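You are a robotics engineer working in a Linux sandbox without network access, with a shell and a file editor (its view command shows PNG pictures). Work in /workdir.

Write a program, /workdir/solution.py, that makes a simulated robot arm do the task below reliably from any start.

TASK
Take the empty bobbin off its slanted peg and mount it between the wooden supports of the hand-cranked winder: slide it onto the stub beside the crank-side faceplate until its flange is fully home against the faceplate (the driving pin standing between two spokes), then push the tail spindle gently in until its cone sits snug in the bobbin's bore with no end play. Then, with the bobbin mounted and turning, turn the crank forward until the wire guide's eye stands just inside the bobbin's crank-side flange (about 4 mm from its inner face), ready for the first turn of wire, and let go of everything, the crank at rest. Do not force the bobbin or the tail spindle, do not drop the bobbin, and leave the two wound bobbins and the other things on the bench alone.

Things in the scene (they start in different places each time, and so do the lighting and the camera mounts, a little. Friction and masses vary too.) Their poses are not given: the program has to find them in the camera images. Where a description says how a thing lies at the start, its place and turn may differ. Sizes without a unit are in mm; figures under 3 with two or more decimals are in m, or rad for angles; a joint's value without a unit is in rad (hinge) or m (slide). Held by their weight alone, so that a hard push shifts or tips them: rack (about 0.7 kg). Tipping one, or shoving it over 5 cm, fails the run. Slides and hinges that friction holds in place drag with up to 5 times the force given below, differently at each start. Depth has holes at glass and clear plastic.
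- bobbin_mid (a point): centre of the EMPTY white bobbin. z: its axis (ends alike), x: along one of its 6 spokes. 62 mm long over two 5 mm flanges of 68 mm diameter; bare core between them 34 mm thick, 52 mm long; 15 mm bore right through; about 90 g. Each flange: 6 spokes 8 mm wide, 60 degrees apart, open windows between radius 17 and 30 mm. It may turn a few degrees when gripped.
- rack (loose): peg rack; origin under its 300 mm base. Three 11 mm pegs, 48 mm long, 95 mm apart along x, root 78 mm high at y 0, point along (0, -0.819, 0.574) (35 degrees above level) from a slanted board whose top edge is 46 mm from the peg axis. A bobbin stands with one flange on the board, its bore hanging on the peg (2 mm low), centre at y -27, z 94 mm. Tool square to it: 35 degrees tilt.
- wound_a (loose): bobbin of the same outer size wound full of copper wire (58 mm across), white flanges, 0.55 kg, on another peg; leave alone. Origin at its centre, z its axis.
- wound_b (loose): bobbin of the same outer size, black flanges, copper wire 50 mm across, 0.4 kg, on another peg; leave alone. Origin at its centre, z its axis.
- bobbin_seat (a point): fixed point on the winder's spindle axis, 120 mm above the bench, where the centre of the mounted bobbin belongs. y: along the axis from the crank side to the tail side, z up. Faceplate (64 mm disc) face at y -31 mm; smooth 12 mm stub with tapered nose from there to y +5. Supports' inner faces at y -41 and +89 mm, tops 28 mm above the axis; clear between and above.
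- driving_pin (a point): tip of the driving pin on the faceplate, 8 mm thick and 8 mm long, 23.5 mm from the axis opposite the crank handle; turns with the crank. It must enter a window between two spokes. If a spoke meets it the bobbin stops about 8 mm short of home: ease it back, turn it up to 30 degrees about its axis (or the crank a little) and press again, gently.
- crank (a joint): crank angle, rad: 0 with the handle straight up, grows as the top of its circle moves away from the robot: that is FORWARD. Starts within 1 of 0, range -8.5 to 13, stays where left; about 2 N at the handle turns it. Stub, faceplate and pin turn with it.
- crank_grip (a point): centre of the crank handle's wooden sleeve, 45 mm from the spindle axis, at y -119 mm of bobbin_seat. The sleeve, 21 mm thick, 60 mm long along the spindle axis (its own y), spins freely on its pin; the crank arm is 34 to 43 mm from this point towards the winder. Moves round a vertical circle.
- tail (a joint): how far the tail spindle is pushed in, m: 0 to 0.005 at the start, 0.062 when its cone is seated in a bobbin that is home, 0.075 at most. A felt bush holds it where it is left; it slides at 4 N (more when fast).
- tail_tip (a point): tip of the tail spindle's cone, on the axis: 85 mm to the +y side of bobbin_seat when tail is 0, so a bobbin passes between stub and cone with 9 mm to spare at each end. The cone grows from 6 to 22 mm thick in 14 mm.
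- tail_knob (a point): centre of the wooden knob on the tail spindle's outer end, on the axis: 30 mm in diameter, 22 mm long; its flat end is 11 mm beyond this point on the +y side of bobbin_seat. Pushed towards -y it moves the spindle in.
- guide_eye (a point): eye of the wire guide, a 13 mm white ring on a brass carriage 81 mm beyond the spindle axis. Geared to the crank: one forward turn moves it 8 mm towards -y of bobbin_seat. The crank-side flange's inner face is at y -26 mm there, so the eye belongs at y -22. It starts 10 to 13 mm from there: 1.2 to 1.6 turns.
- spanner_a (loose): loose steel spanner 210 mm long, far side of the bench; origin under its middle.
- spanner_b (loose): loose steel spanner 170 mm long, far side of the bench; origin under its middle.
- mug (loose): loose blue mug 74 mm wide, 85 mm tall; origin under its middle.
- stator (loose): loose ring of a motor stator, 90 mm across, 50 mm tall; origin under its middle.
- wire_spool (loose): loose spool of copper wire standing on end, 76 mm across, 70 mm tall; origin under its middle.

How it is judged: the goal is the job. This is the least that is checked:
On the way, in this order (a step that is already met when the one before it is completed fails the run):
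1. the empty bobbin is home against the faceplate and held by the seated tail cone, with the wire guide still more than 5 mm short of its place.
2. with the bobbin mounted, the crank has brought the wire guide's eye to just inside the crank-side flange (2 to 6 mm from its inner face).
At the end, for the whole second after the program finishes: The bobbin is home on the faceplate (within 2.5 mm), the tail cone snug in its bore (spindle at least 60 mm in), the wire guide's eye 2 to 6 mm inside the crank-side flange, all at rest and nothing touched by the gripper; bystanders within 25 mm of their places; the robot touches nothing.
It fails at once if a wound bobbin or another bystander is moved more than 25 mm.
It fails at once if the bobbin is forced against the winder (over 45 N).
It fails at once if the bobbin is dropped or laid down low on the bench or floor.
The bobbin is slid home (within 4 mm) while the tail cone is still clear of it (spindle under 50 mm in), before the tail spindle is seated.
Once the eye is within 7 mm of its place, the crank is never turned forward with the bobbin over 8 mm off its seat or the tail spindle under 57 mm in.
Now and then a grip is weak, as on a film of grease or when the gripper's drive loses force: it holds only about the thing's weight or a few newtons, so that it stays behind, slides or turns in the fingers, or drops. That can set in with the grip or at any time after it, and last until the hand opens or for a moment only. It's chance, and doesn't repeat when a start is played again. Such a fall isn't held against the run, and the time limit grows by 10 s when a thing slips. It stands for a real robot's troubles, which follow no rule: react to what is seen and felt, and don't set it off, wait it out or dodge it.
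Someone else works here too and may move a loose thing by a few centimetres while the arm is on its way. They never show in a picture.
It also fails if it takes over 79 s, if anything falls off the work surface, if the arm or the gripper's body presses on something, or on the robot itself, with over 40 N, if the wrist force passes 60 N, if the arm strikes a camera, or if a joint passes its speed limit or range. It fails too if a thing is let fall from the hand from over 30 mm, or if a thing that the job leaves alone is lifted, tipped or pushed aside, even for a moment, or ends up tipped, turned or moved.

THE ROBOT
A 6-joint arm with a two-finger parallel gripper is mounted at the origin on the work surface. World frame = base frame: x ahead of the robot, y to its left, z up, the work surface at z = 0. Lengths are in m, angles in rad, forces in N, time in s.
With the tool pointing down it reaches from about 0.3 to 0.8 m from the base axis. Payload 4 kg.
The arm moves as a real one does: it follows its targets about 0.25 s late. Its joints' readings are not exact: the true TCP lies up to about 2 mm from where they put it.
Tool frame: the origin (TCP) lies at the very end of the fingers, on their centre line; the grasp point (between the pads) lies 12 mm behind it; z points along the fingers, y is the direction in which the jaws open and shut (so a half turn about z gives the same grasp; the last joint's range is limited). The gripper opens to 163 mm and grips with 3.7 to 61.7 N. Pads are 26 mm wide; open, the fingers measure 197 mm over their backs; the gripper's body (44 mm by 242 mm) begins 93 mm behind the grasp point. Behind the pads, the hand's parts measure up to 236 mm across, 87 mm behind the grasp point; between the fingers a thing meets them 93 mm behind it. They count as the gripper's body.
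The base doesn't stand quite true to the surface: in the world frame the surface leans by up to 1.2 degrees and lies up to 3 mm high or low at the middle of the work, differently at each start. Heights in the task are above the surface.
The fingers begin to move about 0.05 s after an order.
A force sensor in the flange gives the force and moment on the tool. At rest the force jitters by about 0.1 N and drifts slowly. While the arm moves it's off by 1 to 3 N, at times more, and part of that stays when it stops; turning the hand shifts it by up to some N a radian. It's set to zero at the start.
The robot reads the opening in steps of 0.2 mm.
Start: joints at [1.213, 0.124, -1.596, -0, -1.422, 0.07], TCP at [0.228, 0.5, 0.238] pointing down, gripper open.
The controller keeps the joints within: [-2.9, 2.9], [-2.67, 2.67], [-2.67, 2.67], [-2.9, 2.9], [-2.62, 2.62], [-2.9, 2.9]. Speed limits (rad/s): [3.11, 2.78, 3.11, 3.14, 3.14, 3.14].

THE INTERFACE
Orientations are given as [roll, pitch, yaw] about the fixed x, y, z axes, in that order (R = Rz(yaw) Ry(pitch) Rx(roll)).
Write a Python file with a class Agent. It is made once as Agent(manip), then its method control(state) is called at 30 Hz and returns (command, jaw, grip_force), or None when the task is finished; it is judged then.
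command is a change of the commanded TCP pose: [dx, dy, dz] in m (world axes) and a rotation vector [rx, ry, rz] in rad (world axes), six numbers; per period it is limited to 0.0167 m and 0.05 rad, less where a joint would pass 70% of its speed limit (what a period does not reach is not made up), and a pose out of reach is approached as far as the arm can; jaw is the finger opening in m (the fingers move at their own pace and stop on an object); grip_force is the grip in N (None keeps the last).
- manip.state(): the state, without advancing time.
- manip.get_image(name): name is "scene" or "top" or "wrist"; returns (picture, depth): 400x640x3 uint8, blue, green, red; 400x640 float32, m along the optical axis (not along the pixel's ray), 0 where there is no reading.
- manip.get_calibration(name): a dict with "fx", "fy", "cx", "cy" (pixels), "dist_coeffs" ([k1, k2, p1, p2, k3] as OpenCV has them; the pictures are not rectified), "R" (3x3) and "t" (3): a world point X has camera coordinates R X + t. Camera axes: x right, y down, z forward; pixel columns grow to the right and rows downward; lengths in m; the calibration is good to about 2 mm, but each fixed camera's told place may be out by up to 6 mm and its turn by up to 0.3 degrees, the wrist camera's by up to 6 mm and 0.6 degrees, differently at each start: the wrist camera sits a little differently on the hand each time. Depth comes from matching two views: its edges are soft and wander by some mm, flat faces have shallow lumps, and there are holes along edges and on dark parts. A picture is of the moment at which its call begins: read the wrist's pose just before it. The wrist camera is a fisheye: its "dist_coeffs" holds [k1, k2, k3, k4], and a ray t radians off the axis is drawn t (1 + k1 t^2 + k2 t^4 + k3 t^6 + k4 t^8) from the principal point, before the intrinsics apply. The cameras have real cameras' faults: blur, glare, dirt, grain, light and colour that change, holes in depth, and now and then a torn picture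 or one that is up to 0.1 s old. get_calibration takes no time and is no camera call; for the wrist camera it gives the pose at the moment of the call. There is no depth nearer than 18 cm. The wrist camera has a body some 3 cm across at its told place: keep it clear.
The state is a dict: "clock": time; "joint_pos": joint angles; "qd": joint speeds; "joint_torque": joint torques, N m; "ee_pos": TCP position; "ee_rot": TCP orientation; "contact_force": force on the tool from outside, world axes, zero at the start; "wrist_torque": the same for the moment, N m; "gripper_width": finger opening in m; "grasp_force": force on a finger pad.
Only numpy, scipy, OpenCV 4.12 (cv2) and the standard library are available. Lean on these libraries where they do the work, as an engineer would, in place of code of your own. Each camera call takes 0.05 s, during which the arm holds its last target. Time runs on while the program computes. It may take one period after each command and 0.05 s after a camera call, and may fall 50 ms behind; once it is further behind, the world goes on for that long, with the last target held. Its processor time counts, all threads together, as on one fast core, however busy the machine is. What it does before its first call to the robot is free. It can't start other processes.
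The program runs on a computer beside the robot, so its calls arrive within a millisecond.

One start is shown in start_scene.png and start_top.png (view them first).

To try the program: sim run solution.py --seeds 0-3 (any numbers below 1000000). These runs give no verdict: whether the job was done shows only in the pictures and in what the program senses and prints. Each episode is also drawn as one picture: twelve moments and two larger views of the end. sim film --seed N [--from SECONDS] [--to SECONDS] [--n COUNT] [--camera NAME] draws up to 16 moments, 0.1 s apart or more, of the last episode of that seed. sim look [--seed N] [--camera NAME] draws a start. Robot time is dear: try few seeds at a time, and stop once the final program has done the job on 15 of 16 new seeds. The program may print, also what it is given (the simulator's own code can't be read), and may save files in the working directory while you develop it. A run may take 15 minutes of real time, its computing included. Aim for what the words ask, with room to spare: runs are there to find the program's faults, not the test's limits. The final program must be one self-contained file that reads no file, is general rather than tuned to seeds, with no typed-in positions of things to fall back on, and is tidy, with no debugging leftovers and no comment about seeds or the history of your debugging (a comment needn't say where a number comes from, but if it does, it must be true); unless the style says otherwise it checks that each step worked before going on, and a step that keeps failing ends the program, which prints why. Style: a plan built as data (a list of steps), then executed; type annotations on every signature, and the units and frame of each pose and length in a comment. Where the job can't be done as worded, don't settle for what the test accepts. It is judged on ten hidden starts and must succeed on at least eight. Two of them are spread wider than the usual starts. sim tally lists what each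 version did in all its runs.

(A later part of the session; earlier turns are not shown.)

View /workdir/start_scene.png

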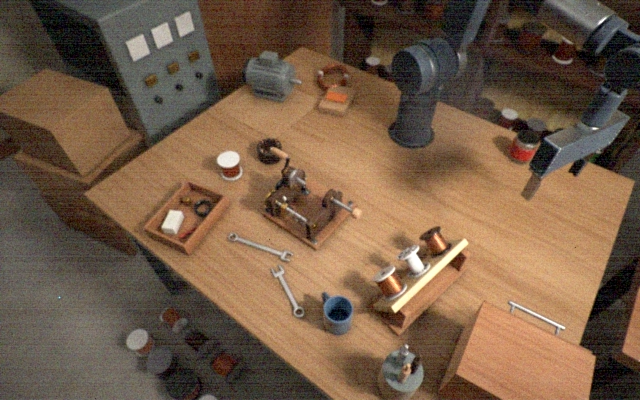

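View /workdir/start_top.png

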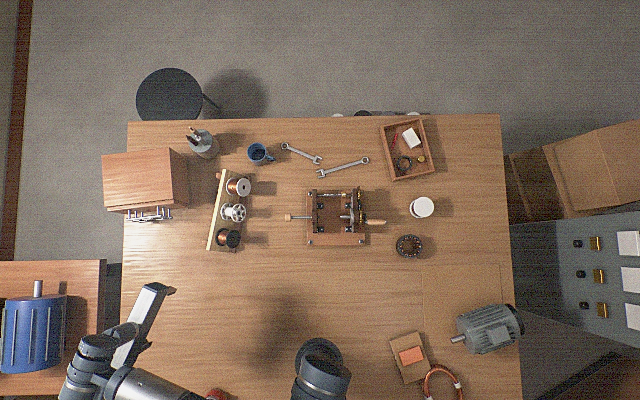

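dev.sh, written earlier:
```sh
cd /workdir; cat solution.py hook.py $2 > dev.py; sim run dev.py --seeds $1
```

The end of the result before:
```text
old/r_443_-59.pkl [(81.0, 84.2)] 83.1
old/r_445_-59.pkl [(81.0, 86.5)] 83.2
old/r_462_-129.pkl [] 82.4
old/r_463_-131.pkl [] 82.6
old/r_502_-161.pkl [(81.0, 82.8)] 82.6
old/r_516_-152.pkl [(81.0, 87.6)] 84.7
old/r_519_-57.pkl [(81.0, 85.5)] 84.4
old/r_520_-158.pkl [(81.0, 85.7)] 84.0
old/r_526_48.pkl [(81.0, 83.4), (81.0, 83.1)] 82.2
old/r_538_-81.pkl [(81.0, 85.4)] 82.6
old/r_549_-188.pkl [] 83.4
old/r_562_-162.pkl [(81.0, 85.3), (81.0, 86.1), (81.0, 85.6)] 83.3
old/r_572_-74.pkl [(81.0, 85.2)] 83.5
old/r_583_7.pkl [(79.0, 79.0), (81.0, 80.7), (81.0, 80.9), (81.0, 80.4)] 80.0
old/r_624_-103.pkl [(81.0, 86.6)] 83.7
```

```bash
cd /workdir && cat solution.py | sed -n 1,660p
```

```bash
cd /workdir && cat dev.sh ed.py; wc -l solution.py; sim tally | tail -40
```

```text
"""Mount the empty bobbin on the hand winder and crank the wire guide to its starting place.

Lengths are in mm, angles in rad, forces in N and times in s; metres appear only at the robot's
interface. Frames:
  world   the robot's base
  tool    origin at the TCP, z along the fingers, y across the jaws, x towards the wrist camera
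  winder  origin at the bobbin's seat, y along the spindle towards the tail, z up
  rack    origin under its base, x along the row of pegs, z up
  bobbin  origin at its centre, y along its axis, z along a spoke
"""
from __future__ import annotations

from collections import deque
from dataclasses import dataclass
from itertools import product
from typing import Any, Callable, Generator, Optional, Sequence

import cv2
import numpy as np
from scipy.optimize import least_squares, minimize
from scipy.spatial.transform import Rotation

cv2.setNumThreads(1)

Array = np.ndarray
Command = tuple[Array, float, float]
Motion = Generator[Command, None, Any]
Shape = Callable[[Array], Array]  # points (mm, the shape's frame) -> signed distances (mm)

PERIOD = 1 / 30  # s
DEG = np.pi / 180
X, Y, Z = np.eye(3)

SHOULDER = np.array([0.0, 0.0, 285.0])  # mm, world
HAND_LENGTH = 335.0  # mm from the wrist's centre to the TCP
WRIST_RANGE = (320.0, 845.0)  # mm from the shoulder
STAND_OFF = 95.0  # mm behind a grasp, from where the bobbin is looked at once more
JAW_OPEN = 163.0  # mm
JAW_GAP = 22.0  # mm by which the jaws are wider than the part of the bobbin that they pass
GRIP_DEPTH = 16.0  # mm by which the TCP passes the axis of what it grips
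PUSH_OVERRUN = 4.0  # mm by which a push goes on past the stop that it expects
SLACK_GRIP = 4.0  # N
CORE_DIAMETER = 34.0  # mm
FLANGE_RADIUS = 34.0  # mm
SPOKE_PITCH = 60 * DEG
PEG_XS = (-95.0, 0.0, 95.0)  # mm, rack x
PEG_TILT = 35 * DEG
PEG_DRAW = 54.0  # mm along the peg that take a bobbin off it
SEAT_HEIGHT = 120.0  # mm above the bench
TRAVEL_Z = 95.0  # mm, winder z at which the TCP and a held bobbin pass over everything
HOVER_Z = 80.0  # mm, winder z at which the held bobbin waits above the gap
STUB_TIP_Y = 5.0  # mm, winder y
CONE_OUT_Y = 81.0  # mm, winder y from which the cone's tip counts as fully out
CONE_CLEAR_Y = 73.0  # mm, winder y from which the bobbin passes between the stub and the cone's tip
HOME_TOLERANCE = 2.5  # mm, winder y up to which a measured bobbin counts as home
KNOB_DIAMETER = 30.0  # mm
KNOB_SEATED_Y = 135.0  # mm, winder y of the knob's centre with the cone seated
TAIL_MAX_DRAG = 22.0  # N
CRANK_RADIUS = 45.0  # mm
HANDLE_DIAMETER = 21.0  # mm
HANDLE_Y = -116.0  # mm, winder y at which the handle is gripped
EYE_X = 81.0  # mm, winder x
EYE_GOAL_Y = -22.0  # mm, winder y
EYE_TOLERANCE = 1.0  # mm
EYE_LEAD = 8.0 / (2 * np.pi)  # mm of eye travel per rad of crank


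class StepFailed(Exception):
    """A step's check did not pass."""


class BobbinLost(StepFailed):
    """The bobbin is neither in the hand nor home, and has to be fetched again."""


def require(condition: Any, reason: str) -> None:
    if not condition:
        raise StepFailed(reason)


# ---------------------------------------------------------------------------- geometry

@dataclass(frozen=True)
class Pose:
    """A frame within its parent frame: rotation matrix and origin (mm)."""

    R: Array
    p: Array

    def __matmul__(self, other: Pose) -> Pose:
        return Pose(self.R @ other.R, self.R @ other.p + self.p)

    def inverse(self) -> Pose:
        return Pose(self.R.T, -self.R.T @ self.p)

    def to_parent(self, points: Array) -> Array:
        return points @ self.R.T + self.p

    def to_local(self, points: Array) -> Array:
        return (points - self.p) @ self.R

    def moved(self, offset: Array) -> Pose:
        """This frame shifted by an offset (mm) in the parent's axes."""
        return Pose(self.R, self.p + offset)


def shift(x: float = 0.0, y: float = 0.0, z: float = 0.0) -> Pose:
    return Pose(np.eye(3), np.array([x, y, z], float))


def turn(rotvec: Array) -> Pose:
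    return Pose(cv2.Rodrigues(np.asarray(rotvec, float))[0], np.zeros(3))


def nudge(x: Array) -> Pose:
    """The pose of six fit parameters: a shift in mm and a rotation vector in mrad."""
    return turn(x[3:6] / 1000).moved(x[:3])


def rotvec_between(a: Pose, b: Pose) -> Array:
    """The rotation vector (rad, parent axes) that turns a into b."""
    return Rotation.from_matrix(b.R @ a.R.T).as_rotvec()


def separation(a: Pose, b: Pose) -> float:
    """How far apart two poses are (mm), a turn counting as it would at a lever of 200 mm."""
    return float(np.linalg.norm(b.p - a.p) + 200 * np.linalg.norm(rotvec_between(a, b)))


def wrap(value: float, period: float) -> float:
    """A value reduced to within half a period of zero."""
    return (value + period / 2) % period - period / 2


def smoothstep(u: float) -> float:
    return u * u * (3 - 2 * u)


# The tool in a parent frame whose z is up: pointing down, its x along the parent's y.
DOWN = turn(90 * DEG * Z) @ turn(np.pi * X)
# The board's face in the rack frame: origin at the middle peg's root, pegs along -y.
BOARD = shift(z=78) @ turn(-PEG_TILT * X)


def on_peg(peg_x: float) -> Pose:
    """A bobbin hanging on the peg at peg_x (mm), in the rack frame."""
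    return BOARD @ shift(peg_x, -31, -2)


# ---------------------------------------------------------------------------- shapes (mm)

def box(points: Array, low: Sequence[float], high: Sequence[float]) -> Array:
    a, b, c = (np.maximum(low[i] - points[:, i], points[:, i] - high[i]) for i in range(3))
    outside = np.sqrt(np.maximum(a, 0) ** 2 + np.maximum(b, 0) ** 2 + np.maximum(c, 0) ** 2)
    return outside + np.minimum(np.maximum(np.maximum(a, b), c), 0)


def rod(points: Array, radius: float, y0: float, y1: float, x: float = 0, z: float = 0) -> Array:
    """A cylinder along y."""
    a = np.sqrt((points[:, 0] - x) ** 2 + (points[:, 2] - z) ** 2) - radius
    b = np.maximum(y0 - points[:, 1], points[:, 1] - y1)
    outside = np.sqrt(np.maximum(a, 0) ** 2 + np.maximum(b, 0) ** 2)
    return outside + np.minimum(np.maximum(a, b), 0)


def winder_shape(points: Array) -> Array:
    """The parts of the winder that keep their outline, and the bench under it."""
    return np.minimum.reduce([
        points[:, 2] + SEAT_HEIGHT,
        box(points, (-102, -91, -130), (108, 131, -100)),  # base
        box(points, (-55, -59, -130), (101, -41, -18)), rod(points, 28, -59, -41),  # crank support
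        box(points, (-55, 89, -130), (101, 107, -18)), rod(points, 28, 89, 107),  # tail support
        rod(points, 32, -39, -31), rod(points, 6, -35, 1),  # faceplate and stub
        rod(points, 6, 95, 182),  # tail spindle
        rod(points, 5, -45, 95, x=85, z=-40),  # lead screw
    ])


def bobbin_shape(points: Array, core_radius: float = CORE_DIAMETER / 2) -> Array:
    return np.minimum.reduce([rod(points, core_radius, -31, 31),
                              rod(points, 34, -31, -26), rod(points, 34, 26, 31)])


def rack_shape(points: Array) -> Array:
    """The rack, the flanges of a bobbin on every peg, and the bench under it."""
    board = BOARD.to_local(points)
    nearest_peg = np.clip(np.round(board[:, 0] / PEG_XS[2]), -1, 1) * PEG_XS[2]
    return np.minimum.reduce([
        points[:, 2],
        box(points, (-150, -46, -10), (150, 70, 16)),  # base
        box(np.abs(points), (116, 36, -10), (132, 64, 98)) + 100 * (points[:, 1] < 0),  # posts
        box(board, (-150, 0, -46), (150, 18, 46)),
        rod(board, 34, -62, -57, x=nearest_peg, z=-2), rod(board, 34, -5, 0, x=nearest_peg, z=-2),
    ])


def loaded_rack_shape(points: Array) -> Array:
    """The rack with a half-wound bobbin on every peg."""
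    return np.minimum.reduce([rack_shape(points)] + [
        bobbin_shape(on_peg(x).to_local(points), 24) for x in PEG_XS])


def hand_shape(points: Array, jaw: float) -> Array:
    """The hand in the tool frame, its jaws at a width (mm), with a safety margin round each part."""
    half = np.column_stack([points[:, 0], np.abs(points[:, 1]), points[:, 2]])
    return np.minimum.reduce([
        box(half, (-13, jaw / 2, -105), (13, jaw / 2 + 17, 0)) - 2,  # fingers
        box(half, (-22, -1, -165), (22, 121, -99)) - 6,  # body
        box(half, (0, -20, -190), (81, 20, -159)) - 14,  # camera and its bracket
        rod(points[:, [0, 2, 1]], 50, -400, -165) - 10,  # wrist
    ])


# ---------------------------------------------------------------------------- vision

@dataclass(frozen=True)
class View:
    """One picture with the told pose of its camera."""

    camera: Pose  # world
    image: Array
    points: Array  # per pixel, mm, camera frame
    valid: Array  # per pixel: has a depth
    smooth: Array  # per pixel: has a depth and is away from depth edges


class Camera:
    def __init__(self, manip: Any, name: str) -> None:
        self.manip, self.name = manip, name
        told = manip.get_calibration(name)
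        self.matrix = np.array([[told["fx"], 0, told["cx"]], [0, told["fy"], told["cy"]], [0, 0, 1]])
        self.distortion = np.array(told["dist_coeffs"], float)
        lens = cv2.fisheye if name == "wrist" else cv2
        maps = lens.undistortPoints(
            np.dstack(np.meshgrid(np.arange(640.0), np.arange(400.0))).reshape(-1, 1, 2),
            self.matrix, self.distortion).reshape(400, 640, 2)
        self.rays = np.dstack([maps, np.ones((400, 640))]).astype(np.float32)

    def rectified(self, image: Array) -> Array:
        """A fisheye picture as a pinhole camera with the same matrix would see it."""
        return cv2.fisheye.undistortImage(image, self.matrix, self.distortion, Knew=self.matrix)

    def take(self) -> View:
        told = self.manip.get_calibration(self.name)
        image, depth = self.manip.get_image(self.name)
        depth = depth * np.float32(1000)
        kernel = np.ones((5, 5), np.uint8)
        nearest, farthest = cv2.erode(depth, kernel), cv2.dilate(depth, kernel)
        camera = Pose(np.array(told["R"]), 1000 * np.array(told["t"])).inverse()
        return View(camera, image, self.rays * depth[..., None], depth > 0,
                    (nearest > 0) & (farthest - nearest < 16))


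def thin(points: Array, count: int) -> Array:
    """At most count rows, evenly spread."""
    return points[np.linspace(0, len(points) - 1, min(count, len(points))).astype(int)]


def within(points: Array, low: Sequence[float], high: Sequence[float]) -> Array:
    return ((points > low) & (points < high)).all(axis=-1)


def robust_fit(residuals: Callable[[Array], Array], start: Array, scales: Sequence[float]) -> Array:
    """Reweighted least squares that ignores outliers ever more strictly; scales are in the residuals' unit."""
    x = np.array(start, float)
    for scale in np.repeat(scales, 3):
        weights = 1 / np.hypot(1, residuals(x) / scale)
        x = x + least_squares(lambda step: weights * residuals(x + step), np.zeros(len(x)),
                              method="lm", ftol=1e-2, max_nfev=3 * (len(x) + 1)).x
    return x


def inlier_share(distances: Array, tolerance: float = 2.5) -> float:
    return float(np.mean(np.abs(distances) < tolerance)) if len(distances) else 0.0


def whiteness(image: Array) -> Array:
    """Per pixel, a logarithmic measure that is high on white plastic and low on wood and shadow."""
    return np.log(image.astype(np.float32) + 25) @ np.float32([1.8, 2, -3])


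def bench_frame(points: Array) -> Pose:
    """A frame on the bench surface under the world's origin, from world points (mm)."""
    sample = thin(points[np.abs(points[:, 2]) < 30], 2000)
    a, b, c = robust_fit(lambda k: sample[:, :2] @ k[:2] + k[2] - sample[:, 2], np.zeros(3), (3, 2))
    return shift(z=c) @ turn(np.array([b, -a, 0]))


class Outline:
    """A shape's height map at a range of yaws, for finding it anywhere on the bench."""

    CELL = 5.0  # mm
    LOW, HIGH = np.array([100.0, -600.0]), np.array([1000.0, 800.0])  # mm, bench x and y searched

    def __init__(self, shape: Shape, bench_z: float, half_size: Sequence[float], yaws: Array) -> None:
        self.bench_z, self.yaws = bench_z, yaws
        reach = int(np.hypot(*half_size) / self.CELL) + 1
        axis = np.arange(-reach, reach + 1) * self.CELL
        heights = np.arange(0.0, 160.0, 4.0)
        grid = np.stack(np.meshgrid(axis, axis, heights + bench_z, indexing="ij"), axis=-1)
        solid = shape(grid.reshape(-1, 3)).reshape(grid.shape[:3]) < 2
        top = cv2.GaussianBlur((solid * heights).max(axis=2).astype(np.float32), (0, 0), 1)
        mask = (np.abs(grid[:, :, 0, :2]) <= half_size).all(axis=2).astype(np.float32)
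        turns = [cv2.getRotationMatrix2D((reach, reach), yaw / DEG, 1) for yaw in yaws]
        self.templates = [[cv2.warpAffine(a, m, a.shape) for a in (top, mask)] for m in turns]
        self.reach = reach

    def find(self, points: Array, bench: Pose) -> tuple[Pose, float]:
        """The best match among world points (mm): its world pose and rms height error (mm)."""
        local = bench.to_local(points)
        local = local[within(local, (*self.LOW, -20), (*self.HIGH, 200))]
        size = ((self.HIGH - self.LOW) / self.CELL).astype(int)
        cells = np.ravel_multi_index(((local[:, :2] - self.LOW) / self.CELL).astype(int).T, size)
        total, count = (
            cv2.GaussianBlur(np.bincount(cells, w, size.prod()).reshape(size).astype(np.float32), (0, 0), 0.8)
            for w in (local[:, 2], None))
        height = total / np.maximum(count, 1e-3)
        matches = []
        for yaw, (top, mask) in zip(self.yaws, self.templates):
            error = (cv2.matchTemplate(height * height, mask, cv2.TM_CCORR)
                     - 2 * cv2.matchTemplate(height, top * mask, cv2.TM_CCORR) + (top * top * mask).sum())
            lowest, _, (col, row), _ = cv2.minMaxLoc(error)
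            matches.append((lowest / mask.sum(), yaw, row, col))
        error, yaw, row, col = min(matches)
        x, y = self.LOW + (np.array([row, col]) + self.reach + 0.5) * self.CELL
        return bench @ shift(x, y, -self.bench_z) @ turn(yaw * Z), float(np.sqrt(max(error, 0)))


def fit_pose(shape: Shape, guess: Pose, points: Array, scales: Sequence[float]) -> Pose:
    """The world pose that lays a shape's surface on world points (mm)."""
    local = guess.to_local(points)
    return guess @ nudge(robust_fit(lambda x: shape(nudge(x).to_local(local)), np.zeros(6), scales))


def best_planar_shift(shape: Shape, guess: Pose, points: Array) -> Pose:
    """The pose within 60 mm and 16 degrees of a guess, on the bench, that meets the most world points (mm)."""
    steps = np.arange(-60, 61, 12)
    trials = [shift(x, y) @ turn(yaw * DEG * Z) for x, y, yaw in product(steps, steps, (-16, -8, 0, 8, 16))]
    local = guess.to_local(thin(points, 200))
    distances = shape(np.vstack([trial.to_local(local) for trial in trials])).reshape(len(trials), -1)
    return guess @ trials[int(np.minimum(np.abs(distances), 10).sum(axis=1).argmin())]


def sample_mask(local: Array, low: Sequence[float], high: Sequence[float], raised_z: float, count: int) -> Array:
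< truncated lines 345-376 >
...:6]), nudge(x[6:]), share


def winder_offset(local: Array) -> tuple[Array, float]:
    """By how much (mm) the winder lies off the frame in which points (mm) are given, and the share
    of them that fit it. Whatever is between the supports is left out."""
    points = local[~within(local, (-45, -36, -45), (45, 84, 45))]
    points = points[sample_winder(points, 2000)]
    require(len(points) > 500, "the winder is not in sight")
    offset = robust_fit(lambda x: np.append(winder_shape(points - x), 0.7 * x), np.zeros(3), (2, 1))
    return offset, inlier_share(winder_shape(points - offset))


def handle_centre(angle: float) -> Array:
    """The point of the crank handle that is gripped (mm, winder frame)."""
    return np.array([CRANK_RADIUS * np.sin(angle), HANDLE_Y, CRANK_RADIUS * np.cos(angle)])


def measure_crank(local: Array) -> float:
    """The crank's angle within one turn, from points in the winder frame (mm)."""
    points = local[within(local, (-60, -140, -52), (60, -97, 60))]
    points = thin(points[np.abs(np.hypot(points[:, 0], points[:, 2]) - CRANK_RADIUS) < 14], 500)

    def distances(angle: Array) -> Array:
        x, _, z = handle_centre(angle[0])
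        return rod(points, HANDLE_DIAMETER / 2, -150, -88, x, z)

    start = max(np.arange(-180, 180, 4)[:, None] * DEG, key=lambda a: inlier_share(distances(a)))
    require(len(points) > 60 and inlier_share(distances(start)) > 0.5, "the crank handle is not in sight")
    return float(robust_fit(distances, start, (1.5,))[0])


def measure_eye(local: Array) -> float:
    """The winder y (mm) of the guide's eye, from points in the winder frame (mm) that were seen
    square to the spindle, so that blurred depth does not smear them along y."""
    ys = local[within(local, (EYE_X - 9, -37, -24), (EYE_X + 12, 60, 12)), 1]
    require(len(ys) > 25, "the wire guide's eye is not in sight")
    ys = ys[np.abs(ys - np.median(ys)) < 10]
    return float(np.mean(np.percentile(ys, (10, 25, 75, 90))))


def measure_knob(local: Array) -> float:
    """The winder y (mm) of the tail knob's centre, from points in the winder frame (mm) that
    include the knob's inner face."""
    radius = np.hypot(local[:, 0], local[:, 2])
    ys = local[(radius > 8.5) & (radius < 13) & (local[:, 2] > -3) & (np.abs(local[:, 1] - 155) < 42), 1]
    require(len(ys) > 15, "the tail knob is not in sight")
    near = np.abs(ys - ys[:, None]) < 1.5
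    return float(np.median(ys[near[near.sum(axis=1).argmax()]])) + 11


def measure_cone(local: Array) -> float:
    """The winder y (mm) of the tail cone's tip, up to CONE_OUT_Y, from points in the winder frame (mm)."""
    ys = np.sort(local[within(local, (-4, 30, -3), (4, CONE_OUT_Y, 13)), 1])
    return float(ys[8]) if len(ys) > 20 else CONE_OUT_Y


def measure_mounted_bobbin(local: Array) -> Optional[Pose]:
    """A bobbin on the stub, or None; its pose and the points (mm) are in the winder frame."""
    points = thin(local[within(local, (-38, -29, -5), (38, 75, 38))], 700)

    def pose(x: Array) -> Pose:
        return shift(y=x[0], z=x[1]) @ turn(x[2] / 1000 * X)

    def distances(x: Array) -> Array:
        return bobbin_shape(pose(x).to_local(points))

    if (np.abs(np.hypot(points[:, 0], points[:, 2]) - CORE_DIAMETER / 2) < 5).sum() < 200:
        return None
    trials = np.array(list(product(np.arange(-2, 36, 1.0), (-2, -0.5), (-50, 0))))
    x = robust_fit(distances, min(trials, key=lambda t: np.minimum(np.abs(distances(t)), 3).sum()), (1,))
    return pose(x) if inlier_share(distances(x)) > 0.6 else None


def fit_loose_bobbin(points: Array) -> tuple[Pose, float]:
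    """The world pose of a bobbin lying any way, from its world points (mm) as seen from above;
    also the share of them that fit."""
    points = thin(points, 400)
    centre = np.append(np.median(points[:, :2], axis=0), np.percentile(points[:, 2], 97) - FLANGE_RADIUS)
    attitudes = [turn(yaw * Z) @ turn(tilt * X)
                 for yaw, tilt in product(np.arange(0, 180, 20) * DEG, np.array([0, -35, 35, 90]) * DEG)]
    guesses = [a.moved(centre + (x, y, 0)) for a, x, y in product(attitudes, (-10, 0, 10), (-10, 0, 10))]
    guesses.sort(key=lambda g: np.minimum(np.abs(bobbin_shape(g.to_local(points[::3]))), 10).sum())
    fits = [fit_pose(bobbin_shape, guess, points, (4, 1)) for guess in guesses[:4]]
    return max(((f, inlier_share(bobbin_shape(f.to_local(points)))) for f in fits), key=lambda f: f[1])


def stands_on_end(bobbin: Pose) -> bool:
    return bool(abs(bobbin.R[2, 1]) > 0.75)


def rim_contrast(trials: Array, tool: Pose, matrix: Array, gradient: Array) -> Array:
    """How well the flanges' outlines lie on edges of a rectified wrist picture. Each trial is a
    bobbin between the pads: tool x and z of its centre (mm) and its turn about tool y (degrees).
    tool is the tool's pose in the camera frame."""
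    around = np.linspace(0, 2 * np.pi, 32, endpoint=False)
    axial = np.array([-31, -26, 26, 31.0])[:, None]
    radius = FLANGE_RADIUS - 0.4  # as the rim's edge shows in pictures
    radial = radius * np.cos(around)
    x, z, tilt = trials.T[:, :, None, None]
    cos, sin = np.cos(tilt * DEG), np.sin(tilt * DEG)
    rims = np.stack(np.broadcast_arrays(x + axial * cos + radial * sin, radius * np.sin(around),
                                        z - axial * sin + radial * cos), axis=-1)
    projected = (tool.to_parent(rims.reshape(-1, 3)) @ matrix.T).reshape(rims.shape)
    pixels = (projected[..., 0] + 1j * projected[..., 1]) / projected[..., 2]

    def dot(a: Array, b: Array) -> Array:
        return (a * b.conj()).real

    normals = 1j * (np.roll(pixels, 1, axis=2) - np.roll(pixels, -1, axis=2))
    normals *= np.sign(dot(normals, pixels - pixels.mean(axis=2, keepdims=True))) / (np.abs(normals) + 1e-9)
    on_outline = dot(normals, pixels - pixels[:, [1, 0, 3, 2]]) > 0
    flat = pixels.reshape(len(trials), -1)
    slopes = cv2.remap(gradient, flat.real.astype(np.float32), flat.imag.astype(np.float32), cv2.INTER_LINEAR)
    slopes = slopes.view(np.complex64).reshape(pixels.shape)
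    return -2 * (dot(slopes, normals) * on_outline).mean(axis=(1, 2))


def outline_gradient(picture: Array, sigma: float) -> Array:
    """A picture's gradient after a blur of sigma pixels, saturating at strong edges."""
    soft = cv2.GaussianBlur(picture, (0, 0), sigma)
    slopes = np.dstack([cv2.Sobel(soft, -1, 1, 0), cv2.Sobel(soft, -1, 0, 1)]) * np.float32(sigma / 8)
    return slopes / (np.linalg.norm(slopes, axis=2, keepdims=True) + np.float32(0.1))


def measure_held_bobbin(view: View, camera: Camera, tool: Pose, expected: Array,
                        axial_only: bool) -> tuple[Array, float]:
    """The trial (see rim_contrast) that best matches a wrist view, and its contrast. The held bobbin
    is too near for depth, so the cues are its colour and the outline of the gap in the depth."""
    white = whiteness(camera.rectified(view.image))
    near = camera.rectified(cv2.erode(cv2.medianBlur((view.points[..., 2] < 205).astype(np.float32), 5), None))
    coarse = (outline_gradient(white, 3.5) + outline_gradient(near, 3.5)) / 2
    sharp = 0.7 * outline_gradient(white, 1.3) + 0.3 * outline_gradient(near, 2)

    def merit(trials: Array, gradient: Array) -> Array:
        # Seen from its other side a flange has the same outline: the turn nearer the expected one wins.
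        return (rim_contrast(trials, tool, camera.matrix, gradient)
                - np.abs(trials - expected) @ (0.001, 0.001, 0.002) - 0.05 * np.maximum(-14 - trials[:, 2], 0))

    free = np.array([1, 0, 0] if axial_only else [1, 1, 1])
    slips = np.array(list(product(np.arange(-14, 14.1, 1.75), range(-12, 21, 4), range(-16, 25, 4))))
    trials = expected + np.unique(slips * free, axis=0)
    fits = [minimize(lambda t: -merit((start + (t - start) * free)[None], sharp)[0], start, method="Nelder-Mead",
                     options={"initial_simplex": start + np.eye(4, 3) * (1, 2, 2), "xatol": 0.2, "fatol": 1e-3})
            for start in [expected, *trials[np.argsort(-merit(trials, coarse))[:3]]]]
    best = min(fits, key=lambda fit: fit.fun)
    return expected + (best.x - expected) * free, -float(best.fun)


def spoke_angle(local: Array) -> tuple[float, float]:
    """The turn about y that brings z onto a spoke of the -y flange, and how strongly spokes show
    (0 for a solid flange), from points in the bobbin's frame (mm)."""
    radius = np.hypot(local[:, 0], local[:, 2])
    face = local[(np.abs(radius - 23.5) < 4) & (np.abs(local[:, 1] + 31) < 3)]
    if len(face) < 50:
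        return 0.0, 0.0
    harmonic = np.exp(6j * np.arctan2(face[:, 0], face[:, 2])).mean()
    return float(np.angle(harmonic) / 6), float(np.abs(harmonic))


# ---------------------------------------------------------------------------- arm

class Arm:
    """Motions of the arm as generators that yield one command per period."""

    def __init__(self, state: dict[str, Any]) -> None:
        self.forces: deque[Array] = deque(maxlen=3)  # world
        self.poses: deque[Pose] = deque(maxlen=4)  # TCP, world
        self.update(state)
        self.target = self.pose  # commanded TCP, world
        self.jaw = JAW_OPEN  # mm, commanded
        self.grip = 30.0
        self.force_zero = np.zeros(3)

    def update(self, state: dict[str, Any]) -> None:
        self.clock = state["clock"]
        self.pose = Pose(Rotation.from_euler("xyz", state["ee_rot"]).as_matrix(), 1000 * np.array(state["ee_pos"]))
        self.width = 1000 * state["gripper_width"]  # mm
        self.pad_force = state["grasp_force"]
        self.forces.append(np.array(state["contact_force"]))
        self.poses.append(self.pose)

    @property
    def force(self) -> Array:
        """The force on the tool since the last tare (world axes)."""
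        return np.mean(self.forces, axis=0) - self.force_zero

    def tare(self) -> None:
        self.force_zero = np.mean(self.forces, axis=0)

    def command(self, target: Pose) -> Command:
        change = np.concatenate([(target.p - self.target.p) / 1000, rotvec_between(self.target, target)])
        self.target = target
        return change, self.jaw / 1000, self.grip

    def wait(self, seconds: float) -> Motion:
        for _ in range(round(seconds / PERIOD)):
            yield self.command(self.target)

    def guard(self, reference: Array, limit: float) -> Motion:
        """Stop, give way and fail if the force has changed from reference by more than limit."""
        change = self.force - reference
        if np.linalg.norm(change) > limit:
            yield from self.go_slack()
            yield self.command(self.target.moved(limited(change, 4.0)))
            yield from self.wait(0.4)
            raise StepFailed(f"the hand met something with over {limit:.0f} N")

    def move(self, goal: Pose, speed: float = 420.0, limit: float = 20.0, rest: Optional[float] = None) -> Motion:
        """Go straight to a world pose at up to speed (mm/s), guarded by a force limit. With rest
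        (mm/s), also wait until the hand moves slower than that, and make sure that it has arrived."""
        for _ in range(3):
            yield from self.glide(goal, speed, limit, rest)
            if rest is None or separation(self.pose, goal) < 7 + 0.4 * rest:
                return
            # The controller drops what a joint's speed does not allow, so start again from where the hand is.
            yield from self.wait(0.3)
            self.target = self.pose
        raise StepFailed("the hand did not get where it was sent")

    def glide(self, goal: Pose, speed: float, limit: float, rest: Optional[float]) -> Motion:
        """One smooth run of the target to a world pose; see move."""
        start, spin, force = self.target, rotvec_between(self.target, goal), self.force
        distance = np.linalg.norm(goal.p - start.p)
        seconds = max(0.2, 1.5 * distance / speed, np.sqrt(6 * distance / 1500), 1.5 * np.linalg.norm(spin) / 1.35)
        periods = int(np.ceil(seconds / PERIOD))
        for i in range(1, periods + 1 + (0 if rest is None else 45)):
            if i > periods + 6 and separation(self.poses[0], self.pose) < rest * 3 * PERIOD:
                return
            yield from self.guard(force, limit)
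            u = smoothstep(min(i / periods, 1.0))
            yield self.command(Pose(turn(u * spin).R @ start.R, start.p + u * (goal.p - start.p)))

    def go_slack(self) -> Motion:
        """Bring the target back to where the hand is."""
        goal = self.pose
        for _ in range(12):
            offset, spin = goal.p - self.target.p, rotvec_between(self.target, goal)
            if np.linalg.norm(offset) < 0.01 and np.linalg.norm(spin) < 0.02:
                return
            spin = limited(spin, 0.04) * (np.linalg.norm(spin) >= 0.02)
            yield self.command(Pose(turn(spin).R @ self.target.R, self.target.p + limited(offset, 12.0)))

    def reach(self, goal: Pose) -> Motion:
        """Go gently to a world pose among other things and come to rest there."""
        yield from self.move(goal, 130, limit=10, rest=6)
        self.tare()

    def back_out(self, height: float) -> Motion:
        """Withdraw along the fingers until the TCP is at a world height (mm)."""
        if self.target.p[2] < height - 5:
            yield from self.move(backed_to(self.target, height), 300, limit=30)

    def give(self, axes: Array, dead_band: float = 2.0) -> Array:
        """One period's world shift (mm) that yields to the force along the given world axes (rows)."""
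        force = axes @ self.force
        return limited(0.5 * PERIOD * (force - np.clip(force, -dead_band, dead_band)) @ axes, 0.3)

    def close_on(self, diameter: float, grip: float) -> Motion:
        """Close the jaws on a thing of the given size (mm), letting the hand centre itself on it."""
        self.jaw, self.grip = 0.0, 8.0
        widths: deque[float] = deque(maxlen=4)
        for i in range(60):
            widths.append(self.width)
            if i > 5 and np.ptp(widths) < 0.3:
                break
            yield self.command(self.target.moved(self.give(self.pose.R.T[1:2])))
        self.grip = grip
        yield from self.go_slack()
        yield from self.wait(0.2)
        require(self.holds(diameter), f"the jaws closed to {self.width:.0f} mm, not {diameter:.0f} mm")
        require(self.grips_firmly(), f"the pads press with only {self.pad_force:.0f} N")

    def grips_firmly(self) -> bool:
        return self.pad_force > 0.6 * self.grip

    def holds(self, diameter: float) -> bool:
        return self.jaw == 0 and abs(self.width - diameter) < 4

    def open_to(self, width: float) -> Motion:
        """Set the jaws to width (mm) and wait until they are at least about that wide."""
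        self.jaw, self.grip = width, 20.0
        for _ in range(45):
            if self.width > width - 3:
                return
```

```text
cd /workdir; cat solution.py hook.py $2 > dev.py; sim run dev.py --seeds $1
s=open('solution.py').read()
def rep(a,b):
    global s
    assert s.count(a)==1,(s.count(a),a)
    s=s.replace(a,b)
def between(a,b,new):
    global s
    i=s.index(a);j=s.index(b,i) if b else len(s)
    s=s[:i]+new+s[j:]
def save(): open('solution.py','w').write(s)
1274 solution.py
version 1, probe0.py: 1 runs, on seeds 1; peak wrist force 0 N, highest fall 0 mm, largest shift of a thing to be left alone 0 mm
version 2, probe1.py: 1 runs, on seeds 1; peak wrist force 2 N, highest fall 0 mm, largest shift of a thing to be left alone 0 mm
version 3, dev.py: 1 runs, on seeds 1; peak wrist force 30 N, highest fall 0 mm, largest shift of a thing to be left alone 1 mm
version 4, dev.py: 4 runs, on seeds 3-6; peak wrist force 60 N, highest fall 0 mm, largest shift of a thing to be left alone 2 mm
version 5, dev.py: 3 runs, on seeds 3-5; peak wrist force 23 N, highest fall 0 mm, largest shift of a thing to be left alone 0 mm
version 6, dev.py: 8 runs, on seeds 10-17; peak wrist force 31 N, highest fall 1 mm, largest shift of a thing to be left alone 0 mm
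version 7, dev.py: 3 runs, on seeds 10-12; peak wrist force 18 N, highest fall 122 mm, largest shift of a thing to be left alone 0 mm
version 8, dev.py: 3 runs, on seeds 10-12; peak wrist force 47 N, highest fall 109 mm, largest shift of a thing to be left alone 0 mm
version 9, dev.py: 4 runs, on seeds 10,12,16-17; peak wrist force 62 N, highest fall 80 mm, largest shift of a thing to be left alone 11 mm
version 10, dev.py: 2 runs, on seeds 13-14; peak wrist force 22 N, highest fall 0 mm, largest shift of a thing to be left alone 0 mm
The program as it stands hasn't run.
```

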